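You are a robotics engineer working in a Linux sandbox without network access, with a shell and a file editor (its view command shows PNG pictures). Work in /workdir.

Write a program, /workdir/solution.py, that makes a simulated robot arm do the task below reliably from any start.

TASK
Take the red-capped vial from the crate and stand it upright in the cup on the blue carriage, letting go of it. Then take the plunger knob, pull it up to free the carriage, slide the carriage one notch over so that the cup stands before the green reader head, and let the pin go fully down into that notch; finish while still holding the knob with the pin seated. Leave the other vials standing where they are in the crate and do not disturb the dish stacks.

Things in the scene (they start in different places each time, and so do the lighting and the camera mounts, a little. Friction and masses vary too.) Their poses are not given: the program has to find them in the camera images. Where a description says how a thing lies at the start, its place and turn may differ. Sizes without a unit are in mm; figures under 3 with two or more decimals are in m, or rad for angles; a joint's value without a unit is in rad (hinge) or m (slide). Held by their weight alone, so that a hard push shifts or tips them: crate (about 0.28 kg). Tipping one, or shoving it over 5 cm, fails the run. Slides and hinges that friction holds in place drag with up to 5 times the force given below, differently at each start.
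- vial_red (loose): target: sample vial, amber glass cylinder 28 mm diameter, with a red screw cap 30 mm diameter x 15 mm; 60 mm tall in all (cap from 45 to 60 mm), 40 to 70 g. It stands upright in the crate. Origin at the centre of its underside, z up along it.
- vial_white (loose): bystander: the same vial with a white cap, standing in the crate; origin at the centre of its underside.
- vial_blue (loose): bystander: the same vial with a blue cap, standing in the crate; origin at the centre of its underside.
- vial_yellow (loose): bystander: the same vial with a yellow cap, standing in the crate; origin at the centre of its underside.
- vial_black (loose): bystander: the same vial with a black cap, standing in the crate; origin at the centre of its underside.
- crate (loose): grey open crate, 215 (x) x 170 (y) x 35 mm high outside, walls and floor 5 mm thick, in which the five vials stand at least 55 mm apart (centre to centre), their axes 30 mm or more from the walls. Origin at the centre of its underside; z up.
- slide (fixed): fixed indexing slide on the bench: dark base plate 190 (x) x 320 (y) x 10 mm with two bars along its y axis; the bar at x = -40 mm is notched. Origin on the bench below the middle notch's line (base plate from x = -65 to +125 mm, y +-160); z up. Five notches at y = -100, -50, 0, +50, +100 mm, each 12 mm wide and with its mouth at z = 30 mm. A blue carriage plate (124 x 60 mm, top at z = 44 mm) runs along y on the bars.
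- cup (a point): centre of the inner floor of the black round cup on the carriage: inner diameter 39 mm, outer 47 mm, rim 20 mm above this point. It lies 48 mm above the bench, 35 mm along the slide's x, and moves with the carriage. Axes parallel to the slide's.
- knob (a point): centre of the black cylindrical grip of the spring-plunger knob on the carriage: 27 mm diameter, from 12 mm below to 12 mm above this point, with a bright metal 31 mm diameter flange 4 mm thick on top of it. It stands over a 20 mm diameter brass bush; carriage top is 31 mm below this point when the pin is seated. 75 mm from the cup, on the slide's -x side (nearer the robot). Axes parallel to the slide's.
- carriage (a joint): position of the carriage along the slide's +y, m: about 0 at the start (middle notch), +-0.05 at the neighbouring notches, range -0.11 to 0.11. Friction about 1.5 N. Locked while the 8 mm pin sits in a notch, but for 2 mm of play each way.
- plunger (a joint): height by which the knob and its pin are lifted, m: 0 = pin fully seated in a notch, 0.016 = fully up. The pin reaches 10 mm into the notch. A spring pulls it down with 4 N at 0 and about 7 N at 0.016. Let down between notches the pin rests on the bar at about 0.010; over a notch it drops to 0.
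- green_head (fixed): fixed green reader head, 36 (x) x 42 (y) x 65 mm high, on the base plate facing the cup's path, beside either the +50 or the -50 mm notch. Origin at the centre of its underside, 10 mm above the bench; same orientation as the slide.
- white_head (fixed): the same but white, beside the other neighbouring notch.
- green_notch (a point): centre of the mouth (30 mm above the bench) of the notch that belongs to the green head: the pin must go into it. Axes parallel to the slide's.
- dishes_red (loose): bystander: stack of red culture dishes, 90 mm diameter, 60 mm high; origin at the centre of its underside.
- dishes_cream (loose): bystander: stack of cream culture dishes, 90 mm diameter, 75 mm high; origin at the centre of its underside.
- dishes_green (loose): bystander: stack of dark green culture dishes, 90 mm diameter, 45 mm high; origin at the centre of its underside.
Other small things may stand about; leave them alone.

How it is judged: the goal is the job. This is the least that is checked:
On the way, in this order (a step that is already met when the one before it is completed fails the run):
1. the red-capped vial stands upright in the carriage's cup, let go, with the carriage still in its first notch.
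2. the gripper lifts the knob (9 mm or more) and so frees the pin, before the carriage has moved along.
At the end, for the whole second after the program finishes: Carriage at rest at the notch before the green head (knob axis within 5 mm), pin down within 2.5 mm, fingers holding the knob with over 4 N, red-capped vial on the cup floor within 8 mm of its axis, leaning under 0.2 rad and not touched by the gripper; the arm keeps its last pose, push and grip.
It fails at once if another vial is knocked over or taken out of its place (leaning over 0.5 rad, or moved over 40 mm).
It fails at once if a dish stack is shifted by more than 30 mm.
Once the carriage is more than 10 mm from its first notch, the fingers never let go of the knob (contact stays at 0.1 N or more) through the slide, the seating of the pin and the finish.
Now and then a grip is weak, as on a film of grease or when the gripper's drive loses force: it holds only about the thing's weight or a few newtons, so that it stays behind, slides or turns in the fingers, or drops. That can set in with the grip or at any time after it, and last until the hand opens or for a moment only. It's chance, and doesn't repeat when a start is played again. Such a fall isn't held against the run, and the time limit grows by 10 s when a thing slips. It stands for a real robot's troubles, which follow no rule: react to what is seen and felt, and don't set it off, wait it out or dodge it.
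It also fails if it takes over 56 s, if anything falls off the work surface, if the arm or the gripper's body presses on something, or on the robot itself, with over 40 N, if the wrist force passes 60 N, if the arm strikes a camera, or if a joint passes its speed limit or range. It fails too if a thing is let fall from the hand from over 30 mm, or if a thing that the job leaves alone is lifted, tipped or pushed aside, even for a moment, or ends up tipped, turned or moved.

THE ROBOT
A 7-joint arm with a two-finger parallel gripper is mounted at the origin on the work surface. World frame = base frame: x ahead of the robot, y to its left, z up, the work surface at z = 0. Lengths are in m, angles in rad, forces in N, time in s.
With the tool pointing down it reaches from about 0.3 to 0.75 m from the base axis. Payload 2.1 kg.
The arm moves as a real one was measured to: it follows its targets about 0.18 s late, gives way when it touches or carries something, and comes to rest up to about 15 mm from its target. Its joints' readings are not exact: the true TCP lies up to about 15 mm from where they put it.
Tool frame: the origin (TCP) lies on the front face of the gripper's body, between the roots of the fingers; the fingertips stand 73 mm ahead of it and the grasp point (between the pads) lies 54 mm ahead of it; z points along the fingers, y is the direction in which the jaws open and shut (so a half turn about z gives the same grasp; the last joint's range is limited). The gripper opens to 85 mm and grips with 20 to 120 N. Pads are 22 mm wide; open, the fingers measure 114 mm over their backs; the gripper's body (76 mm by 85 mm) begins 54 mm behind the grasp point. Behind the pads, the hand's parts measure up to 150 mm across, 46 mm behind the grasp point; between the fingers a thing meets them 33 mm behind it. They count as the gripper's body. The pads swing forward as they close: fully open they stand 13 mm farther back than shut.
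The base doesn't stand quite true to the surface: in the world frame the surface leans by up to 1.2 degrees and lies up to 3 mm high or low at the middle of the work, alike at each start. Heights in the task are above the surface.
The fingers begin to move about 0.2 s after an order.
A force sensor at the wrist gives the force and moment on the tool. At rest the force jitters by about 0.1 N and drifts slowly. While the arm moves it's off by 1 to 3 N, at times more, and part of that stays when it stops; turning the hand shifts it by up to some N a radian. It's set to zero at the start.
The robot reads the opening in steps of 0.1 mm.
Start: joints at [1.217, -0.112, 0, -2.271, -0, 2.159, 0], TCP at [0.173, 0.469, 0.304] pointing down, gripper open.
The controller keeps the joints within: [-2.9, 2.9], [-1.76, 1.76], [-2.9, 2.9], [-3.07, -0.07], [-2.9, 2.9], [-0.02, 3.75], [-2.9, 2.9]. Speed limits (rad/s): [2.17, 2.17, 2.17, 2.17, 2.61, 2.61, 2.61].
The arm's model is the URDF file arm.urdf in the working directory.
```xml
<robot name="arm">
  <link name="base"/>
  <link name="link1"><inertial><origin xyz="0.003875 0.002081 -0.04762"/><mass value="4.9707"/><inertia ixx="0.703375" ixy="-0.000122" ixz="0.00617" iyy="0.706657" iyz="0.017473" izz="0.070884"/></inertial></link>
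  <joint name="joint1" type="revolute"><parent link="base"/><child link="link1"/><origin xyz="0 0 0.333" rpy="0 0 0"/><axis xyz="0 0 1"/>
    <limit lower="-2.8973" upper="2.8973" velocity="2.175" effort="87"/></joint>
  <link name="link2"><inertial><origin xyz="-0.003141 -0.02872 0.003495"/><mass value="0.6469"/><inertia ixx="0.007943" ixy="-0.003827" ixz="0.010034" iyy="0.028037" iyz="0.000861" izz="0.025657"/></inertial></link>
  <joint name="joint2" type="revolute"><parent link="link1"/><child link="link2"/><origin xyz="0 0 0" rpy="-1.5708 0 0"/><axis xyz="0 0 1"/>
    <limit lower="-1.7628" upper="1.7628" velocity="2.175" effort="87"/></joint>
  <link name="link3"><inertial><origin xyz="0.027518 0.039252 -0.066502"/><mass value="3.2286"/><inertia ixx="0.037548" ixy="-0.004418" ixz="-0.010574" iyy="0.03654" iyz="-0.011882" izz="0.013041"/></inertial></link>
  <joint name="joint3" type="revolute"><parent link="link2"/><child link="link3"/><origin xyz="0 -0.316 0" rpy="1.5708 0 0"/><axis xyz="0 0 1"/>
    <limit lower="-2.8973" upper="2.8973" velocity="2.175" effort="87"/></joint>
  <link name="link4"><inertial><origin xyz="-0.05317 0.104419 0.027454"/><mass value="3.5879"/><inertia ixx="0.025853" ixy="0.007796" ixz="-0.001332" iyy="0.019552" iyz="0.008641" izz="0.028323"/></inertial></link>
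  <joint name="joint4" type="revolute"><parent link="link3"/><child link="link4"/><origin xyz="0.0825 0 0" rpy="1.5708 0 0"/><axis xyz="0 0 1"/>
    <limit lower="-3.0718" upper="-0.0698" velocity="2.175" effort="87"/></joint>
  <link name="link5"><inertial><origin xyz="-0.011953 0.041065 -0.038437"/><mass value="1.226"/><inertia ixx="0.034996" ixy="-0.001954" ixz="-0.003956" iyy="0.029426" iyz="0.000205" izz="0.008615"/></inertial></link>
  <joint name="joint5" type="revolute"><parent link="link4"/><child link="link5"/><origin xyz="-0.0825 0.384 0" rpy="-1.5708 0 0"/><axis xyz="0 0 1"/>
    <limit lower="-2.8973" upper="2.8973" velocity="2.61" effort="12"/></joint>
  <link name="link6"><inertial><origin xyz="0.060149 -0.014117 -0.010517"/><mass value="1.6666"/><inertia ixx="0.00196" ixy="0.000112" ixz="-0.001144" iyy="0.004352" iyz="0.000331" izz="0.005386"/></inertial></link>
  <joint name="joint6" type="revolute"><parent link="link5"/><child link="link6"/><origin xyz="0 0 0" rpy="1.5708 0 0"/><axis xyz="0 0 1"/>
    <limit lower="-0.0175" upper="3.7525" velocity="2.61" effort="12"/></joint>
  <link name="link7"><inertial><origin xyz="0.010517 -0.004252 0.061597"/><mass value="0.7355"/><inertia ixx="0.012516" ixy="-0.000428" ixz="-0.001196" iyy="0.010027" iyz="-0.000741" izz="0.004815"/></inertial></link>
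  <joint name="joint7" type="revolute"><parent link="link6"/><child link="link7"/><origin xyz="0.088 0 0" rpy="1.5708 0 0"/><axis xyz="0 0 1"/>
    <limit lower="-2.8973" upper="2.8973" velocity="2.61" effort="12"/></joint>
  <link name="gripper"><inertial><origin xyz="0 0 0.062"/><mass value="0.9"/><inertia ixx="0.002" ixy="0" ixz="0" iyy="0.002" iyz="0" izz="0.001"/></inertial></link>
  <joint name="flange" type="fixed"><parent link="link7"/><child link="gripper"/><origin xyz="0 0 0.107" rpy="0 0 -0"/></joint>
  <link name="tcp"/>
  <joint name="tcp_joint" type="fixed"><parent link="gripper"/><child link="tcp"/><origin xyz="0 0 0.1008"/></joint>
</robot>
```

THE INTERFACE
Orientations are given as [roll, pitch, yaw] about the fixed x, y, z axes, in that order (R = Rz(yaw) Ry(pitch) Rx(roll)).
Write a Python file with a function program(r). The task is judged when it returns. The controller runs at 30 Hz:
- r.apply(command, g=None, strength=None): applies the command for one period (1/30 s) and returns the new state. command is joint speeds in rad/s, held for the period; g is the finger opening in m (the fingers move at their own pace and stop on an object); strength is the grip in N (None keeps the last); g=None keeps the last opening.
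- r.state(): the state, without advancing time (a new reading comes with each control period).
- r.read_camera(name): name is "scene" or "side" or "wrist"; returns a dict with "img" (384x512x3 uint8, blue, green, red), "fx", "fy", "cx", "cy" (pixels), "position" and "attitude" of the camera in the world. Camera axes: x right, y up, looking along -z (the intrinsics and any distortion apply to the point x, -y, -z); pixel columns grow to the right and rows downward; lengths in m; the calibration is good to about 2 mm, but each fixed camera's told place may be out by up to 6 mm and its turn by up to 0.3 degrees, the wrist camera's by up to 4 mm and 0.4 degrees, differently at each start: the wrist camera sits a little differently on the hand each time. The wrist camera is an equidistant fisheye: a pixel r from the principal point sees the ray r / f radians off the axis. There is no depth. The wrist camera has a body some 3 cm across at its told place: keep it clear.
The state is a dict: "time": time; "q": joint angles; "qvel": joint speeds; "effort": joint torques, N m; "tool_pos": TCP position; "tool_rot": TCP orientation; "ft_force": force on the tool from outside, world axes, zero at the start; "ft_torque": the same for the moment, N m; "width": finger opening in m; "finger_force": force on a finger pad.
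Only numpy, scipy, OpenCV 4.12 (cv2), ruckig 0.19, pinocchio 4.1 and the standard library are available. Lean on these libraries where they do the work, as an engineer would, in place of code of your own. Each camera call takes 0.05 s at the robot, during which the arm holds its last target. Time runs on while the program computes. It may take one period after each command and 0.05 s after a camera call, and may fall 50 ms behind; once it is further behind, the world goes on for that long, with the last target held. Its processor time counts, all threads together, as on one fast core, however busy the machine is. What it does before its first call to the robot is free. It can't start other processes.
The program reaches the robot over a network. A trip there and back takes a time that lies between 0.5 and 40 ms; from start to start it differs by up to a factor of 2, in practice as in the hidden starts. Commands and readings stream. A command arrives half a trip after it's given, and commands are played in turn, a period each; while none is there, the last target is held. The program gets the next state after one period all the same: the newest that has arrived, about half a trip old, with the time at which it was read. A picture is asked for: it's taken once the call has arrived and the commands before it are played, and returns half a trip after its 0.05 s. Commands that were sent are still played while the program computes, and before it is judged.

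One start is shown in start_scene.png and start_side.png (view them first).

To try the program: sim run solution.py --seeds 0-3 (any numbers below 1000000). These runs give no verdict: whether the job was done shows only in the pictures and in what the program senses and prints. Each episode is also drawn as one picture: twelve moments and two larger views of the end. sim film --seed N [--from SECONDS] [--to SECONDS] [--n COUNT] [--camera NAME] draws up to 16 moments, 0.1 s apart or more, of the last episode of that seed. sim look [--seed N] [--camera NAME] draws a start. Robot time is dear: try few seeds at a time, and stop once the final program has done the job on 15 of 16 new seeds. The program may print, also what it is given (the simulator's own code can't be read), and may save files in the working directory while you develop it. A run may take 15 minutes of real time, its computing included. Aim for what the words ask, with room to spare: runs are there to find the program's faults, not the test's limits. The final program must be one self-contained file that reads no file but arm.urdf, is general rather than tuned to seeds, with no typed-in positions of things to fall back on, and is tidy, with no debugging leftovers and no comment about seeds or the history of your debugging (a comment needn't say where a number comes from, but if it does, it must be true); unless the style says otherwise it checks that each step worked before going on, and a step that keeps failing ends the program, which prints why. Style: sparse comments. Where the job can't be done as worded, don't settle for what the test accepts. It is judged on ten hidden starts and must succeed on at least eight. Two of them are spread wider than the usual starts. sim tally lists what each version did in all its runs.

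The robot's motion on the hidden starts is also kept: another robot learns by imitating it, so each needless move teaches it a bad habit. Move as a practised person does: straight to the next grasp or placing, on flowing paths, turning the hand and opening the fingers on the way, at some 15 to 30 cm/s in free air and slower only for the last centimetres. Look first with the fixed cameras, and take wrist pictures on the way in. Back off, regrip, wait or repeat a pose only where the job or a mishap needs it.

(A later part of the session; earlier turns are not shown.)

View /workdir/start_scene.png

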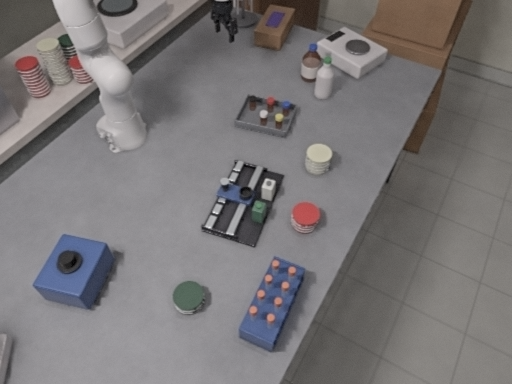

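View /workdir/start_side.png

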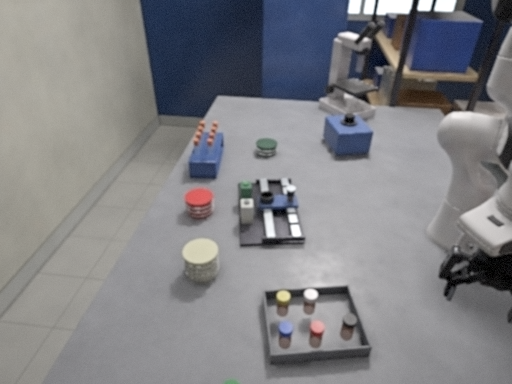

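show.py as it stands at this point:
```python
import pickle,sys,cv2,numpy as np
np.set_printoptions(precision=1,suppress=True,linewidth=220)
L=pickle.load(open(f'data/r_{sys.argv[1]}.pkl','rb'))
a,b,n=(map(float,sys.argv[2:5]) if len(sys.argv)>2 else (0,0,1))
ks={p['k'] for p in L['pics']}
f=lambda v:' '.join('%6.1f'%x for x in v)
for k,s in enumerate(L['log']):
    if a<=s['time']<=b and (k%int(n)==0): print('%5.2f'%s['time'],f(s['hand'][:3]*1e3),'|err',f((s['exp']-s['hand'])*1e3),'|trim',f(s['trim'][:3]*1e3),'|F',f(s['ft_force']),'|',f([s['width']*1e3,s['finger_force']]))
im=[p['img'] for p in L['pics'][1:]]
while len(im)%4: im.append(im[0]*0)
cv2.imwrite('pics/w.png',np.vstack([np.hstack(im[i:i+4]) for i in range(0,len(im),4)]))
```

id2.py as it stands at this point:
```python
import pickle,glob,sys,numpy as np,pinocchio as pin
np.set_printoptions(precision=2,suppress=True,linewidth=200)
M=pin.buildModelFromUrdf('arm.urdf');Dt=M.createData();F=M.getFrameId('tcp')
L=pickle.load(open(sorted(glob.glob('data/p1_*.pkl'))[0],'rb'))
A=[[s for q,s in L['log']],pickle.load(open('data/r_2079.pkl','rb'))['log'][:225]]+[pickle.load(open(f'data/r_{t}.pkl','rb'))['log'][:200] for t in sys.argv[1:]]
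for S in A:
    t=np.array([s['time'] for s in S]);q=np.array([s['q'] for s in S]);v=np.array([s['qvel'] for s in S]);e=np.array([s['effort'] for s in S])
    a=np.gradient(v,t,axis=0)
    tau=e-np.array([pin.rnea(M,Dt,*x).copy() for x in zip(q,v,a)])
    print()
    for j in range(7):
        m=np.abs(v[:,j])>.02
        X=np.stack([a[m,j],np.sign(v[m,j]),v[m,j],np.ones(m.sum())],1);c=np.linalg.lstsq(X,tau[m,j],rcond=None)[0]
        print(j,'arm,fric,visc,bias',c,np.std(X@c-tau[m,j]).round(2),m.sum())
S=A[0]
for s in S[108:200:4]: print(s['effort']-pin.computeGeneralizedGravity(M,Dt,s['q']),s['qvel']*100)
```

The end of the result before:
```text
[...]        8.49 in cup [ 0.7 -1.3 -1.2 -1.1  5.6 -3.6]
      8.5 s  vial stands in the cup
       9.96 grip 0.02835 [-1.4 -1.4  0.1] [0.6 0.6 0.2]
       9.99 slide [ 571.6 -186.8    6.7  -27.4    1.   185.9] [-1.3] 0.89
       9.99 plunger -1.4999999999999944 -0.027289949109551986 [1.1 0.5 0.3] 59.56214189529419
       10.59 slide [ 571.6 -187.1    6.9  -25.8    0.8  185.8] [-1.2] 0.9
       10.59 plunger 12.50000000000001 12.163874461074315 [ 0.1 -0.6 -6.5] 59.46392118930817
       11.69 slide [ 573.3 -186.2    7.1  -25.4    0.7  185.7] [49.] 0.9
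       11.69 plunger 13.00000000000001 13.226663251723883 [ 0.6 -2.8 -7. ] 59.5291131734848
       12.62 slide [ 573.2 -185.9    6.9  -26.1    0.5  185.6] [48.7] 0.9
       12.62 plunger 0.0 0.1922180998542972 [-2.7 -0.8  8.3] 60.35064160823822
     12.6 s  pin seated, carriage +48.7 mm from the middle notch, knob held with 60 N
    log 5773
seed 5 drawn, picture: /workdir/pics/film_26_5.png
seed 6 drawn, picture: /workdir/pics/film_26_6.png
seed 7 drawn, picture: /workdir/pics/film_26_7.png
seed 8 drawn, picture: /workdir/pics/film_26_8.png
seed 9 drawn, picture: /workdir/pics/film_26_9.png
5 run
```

```bash
cd /workdir; cat > plot.py <<'E'
import pickle,sys,cv2,numpy as np
out=[]
for t in sys.argv[1:]:
    L=pickle.load(open(f'data/r_{t}.pkl','rb'))['log'];T=np.array([s['time'] for s in L]);P=np.array([s['hand'] for s in L]);V=np.gradient(P,T,axis=0)
    im=np.full((330,1700,3),255,'u1');k=1680/T[-1]
    for s in range(int(T[-1])+1):cv2.line(im,(int(s*k),0),(int(s*k),330),(220,220,220));cv2.putText(im,str(s),(int(s*k),325),0,.4,0)
    for y in (0,.1,.2,.3):cv2.line(im,(0,int(310-y*1000)),(1700,int(310-y*1000)),(220,220,220))
    for y,c in ((np.linalg.norm(V[:,:3],axis=1),(0,0,0)),(P[:,2],(255,0,0)),(np.array([s['width'] for s in L]),(0,160,0)),(np.array([np.linalg.norm(s['ft_force']) for s in L])/200,(0,0,255))):
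        cv2.polylines(im,[np.stack([T*k,310-y*1000],1).astype('i4')],False,c,1,16)
    out.append(im)
cv2.imwrite('pics/plot.png',np.vstack(out))
E
python3 plot.py 5126 0313 3297 9896; python3 show.py 0313 10.3 13 2
```

View /workdir/pics/plot.png

```text
10.36  471.6 -156.8   79.7 |err   -0.2   -0.2    2.2    0.0    0.9   -2.8 |trim    0.1    0.4    0.2 |F    2.8   -4.1   -6.5 |   28.2   59.5
10.43  471.6 -156.8   79.9 |err   -0.2   -0.1    2.4    0.2    1.0   -3.0 |trim    0.1    0.4    0.2 |F    3.3   -4.0   -7.4 |   28.2   59.5
10.56  471.7 -156.9   79.9 |err   -0.2   -0.1    2.3    0.4    1.1   -2.5 |trim    0.1    0.4    0.2 |F    2.8   -3.6   -6.9 |   28.2   59.5
10.62  471.7 -156.8   79.9 |err   -0.2   -0.0    2.2    0.4    1.1   -2.7 |trim    0.1    0.4    0.2 |F    2.9   -4.4   -7.0 |   28.2   59.5
10.69  471.7 -156.6   80.0 |err   -0.0    0.8    1.9    1.7    0.7   -2.4 |trim    0.1    0.4    0.2 |F    1.6   -7.2   -6.9 |   28.2   59.5
10.76  471.8 -156.4   80.0 |err    0.2    3.3    1.7    5.0   -0.5   -1.5 |trim    0.1    0.4    0.2 |F    1.0  -10.7   -7.0 |   28.2   59.6
10.82  471.8 -155.4   79.9 |err    0.4    6.5    1.6    7.8   -1.8   -0.4 |trim    0.1    0.4    0.2 |F    1.9  -11.8   -7.1 |   28.2   59.6
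10.89  472.1 -151.7   79.8 |err    0.3    7.4    1.5    7.0   -2.3   -0.4 |trim    0.1    0.4    0.2 |F    1.8  -12.7   -6.3 |   28.2   59.6
10.96  472.6 -145.0   79.5 |err   -0.0    5.3    1.6    5.0   -3.0   -1.8 |trim    0.1    0.4    0.2 |F    1.8  -12.1   -6.2 |   28.2   59.6
11.03  473.2 -137.4   79.2 |err   -0.5    2.4    1.7    4.8   -3.9   -3.6 |trim    0.1    0.4    0.2 |F    1.3  -10.1   -6.0 |   28.2   59.6
11.09  473.7 -131.0   79.0 |err   -0.8    0.6    1.9    5.5   -4.0   -4.4 |trim    0.1    0.4    0.2 |F    1.9   -9.5   -6.4 |   28.2   59.6
11.16  474.1 -126.5   78.8 |err   -0.9    0.8    2.1    5.2   -3.0   -4.0 |trim    0.1    0.4    0.2 |F    3.1   -9.9   -6.5 |   28.2   59.6
11.22  474.4 -123.5   79.0 |err   -1.0    2.4    1.9    5.1   -2.2   -3.3 |trim    0.1    0.4    0.2 |F    3.1  -10.9   -6.8 |   28.2   59.6
11.29  474.6 -120.3   79.4 |err   -1.1    3.9    1.5    6.3   -2.1   -3.0 |trim    0.1    0.4    0.2 |F    2.4  -11.8   -6.5 |   28.2   59.6
11.36  475.0 -115.8   79.7 |err   -1.2    3.9    1.2    6.3   -2.0   -2.9 |trim    0.1    0.4    0.2 |F    3.0  -11.3   -6.9 |   28.2   59.6
11.43  475.4 -110.9   79.8 |err   -1.4    2.4    1.1    4.4   -1.9   -3.6 |trim    0.1    0.4    0.2 |F    2.6   -9.5   -6.9 |   28.2   59.6
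11.49  475.6 -108.2   79.7 |err   -1.4    1.5    1.2    3.5   -1.9   -3.8 |trim    0.1    0.4    0.2 |F    3.4   -9.0   -6.4 |   28.2   59.6
11.56  475.6 -107.9   79.7 |err   -1.4    1.6    1.2    3.5   -1.9   -3.3 |trim    0.1    0.4    0.2 |F    3.3   -9.4   -6.8 |   28.2   59.6
11.62  475.7 -107.9   79.8 |err   -1.4    1.6    1.1    3.4   -1.7   -3.4 |trim    0.1    0.4    0.2 |F    3.2  -10.3   -7.0 |   28.2   59.6
11.69  475.7 -107.5   79.8 |err   -1.3    1.6    1.1    3.3   -1.7   -3.3 |trim    0.1    0.4    0.2 |F    3.4  -10.8   -6.7 |   28.2   59.6
11.76  475.7 -106.9   79.7 |err   -1.3    1.6    1.2    3.2   -1.8   -3.3 |trim    0.1    0.4    0.2 |F    3.1   -9.7   -6.8 |   28.2   59.6
11.82  475.8 -106.8   79.7 |err   -1.3    1.6    1.2    3.2   -1.8   -3.4 |trim    0.1    0.4    0.2 |F    3.0  -10.1   -6.9 |   28.2   59.6
11.89  475.8 -106.6   79.7 |err   -1.3    1.6    1.2    3.2   -1.8   -3.3 |trim    0.1    0.4    0.2 |F    2.9  -10.6   -7.0 |   28.2   59.6
11.96  475.8 -106.1   79.7 |err   -1.3    1.7    1.2    3.2   -1.9   -3.2 |trim    0.1    0.4    0.2 |F    3.0  -10.8   -7.2 |   28.2   59.6
12.08  475.9 -104.9   79.7 |err   -0.1   -1.1    0.1    0.0   -0.1   -0.6 |trim    0.1    0.4    0.2 |F    2.6   -9.6   -7.0 |   28.2   59.6
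12.15  475.9 -105.0   79.7 |err   -0.1   -1.0    0.6    0.0   -0.1   -0.4 |trim    0.1    0.4    0.2 |F    3.2   -8.7   -7.0 |   28.2   59.6
12.22  475.8 -105.4   79.7 |err   -0.0   -0.7    1.2    0.2   -0.2    0.3 |trim    0.1    0.4    0.2 |F    3.7   -4.0   -6.7 |   28.2   59.6
12.28  475.5 -105.4   78.8 |err    0.3   -0.7    1.6    1.1   -1.5   -0.2 |trim    0.1    0.4    0.2 |F    6.1   -4.7   -6.4 |   28.2   59.7
12.35  475.7 -105.4   76.4 |err    0.1   -0.7    2.0    2.8   -1.7   -0.7 |trim    0.1    0.4    0.2 |F    5.4   -5.1   -5.6 |   28.2   59.7
12.42  475.7 -105.4   73.2 |err    0.1   -0.6    2.5    2.6   -1.8    0.1 |trim    0.1    0.4    0.2 |F    4.8   -4.1   -5.6 |   28.2   59.7
12.48  475.7 -105.4   70.4 |err    0.1   -0.6    2.6    2.0   -1.7    0.2 |trim    0.1    0.4    0.2 |F    5.1   -3.7   -5.2 |   28.2   59.8
12.55  475.8 -105.4   68.4 |err    0.0   -0.6    2.0    2.4   -1.8   -0.4 |trim    0.1    0.4    0.2 |F    4.6   -4.2   -4.4 |   28.2   59.8
12.62  476.1 -105.4   66.8 |err   -0.2   -0.7    0.9    1.9   -0.8   -0.1 |trim    0.1    0.4    0.2 |F   -1.2   -4.8   13.6 |   28.2   60.9
12.68  476.2 -105.5   66.8 |err    0.0    0.1    0.1   -2.3    0.5    0.3 |trim    0.0    0.0    0.0 |F   -4.1   -2.1   11.4 |   28.2   60.7
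12.75  476.3 -105.4   66.8 |err   -0.0   -0.0    0.1   -6.1    1.4    0.5 |trim    0.0    0.0    0.0 |F   -4.5   -2.0   13.5 |   28.2   60.8
12.82  476.0 -105.3   66.8 |err    0.2   -0.1    0.1   -4.2   -0.0   -1.0 |trim    0.0    0.0    0.0 |F   -1.3   -3.1    9.2 |   28.2   60.6
12.88  476.0 -105.2   66.8 |err    0.3   -0.2    0.0    0.5   -1.3   -1.4 |trim    0.0    0.0    0.0 |F   -0.9   -5.9    8.3 |   28.2   60.5
```

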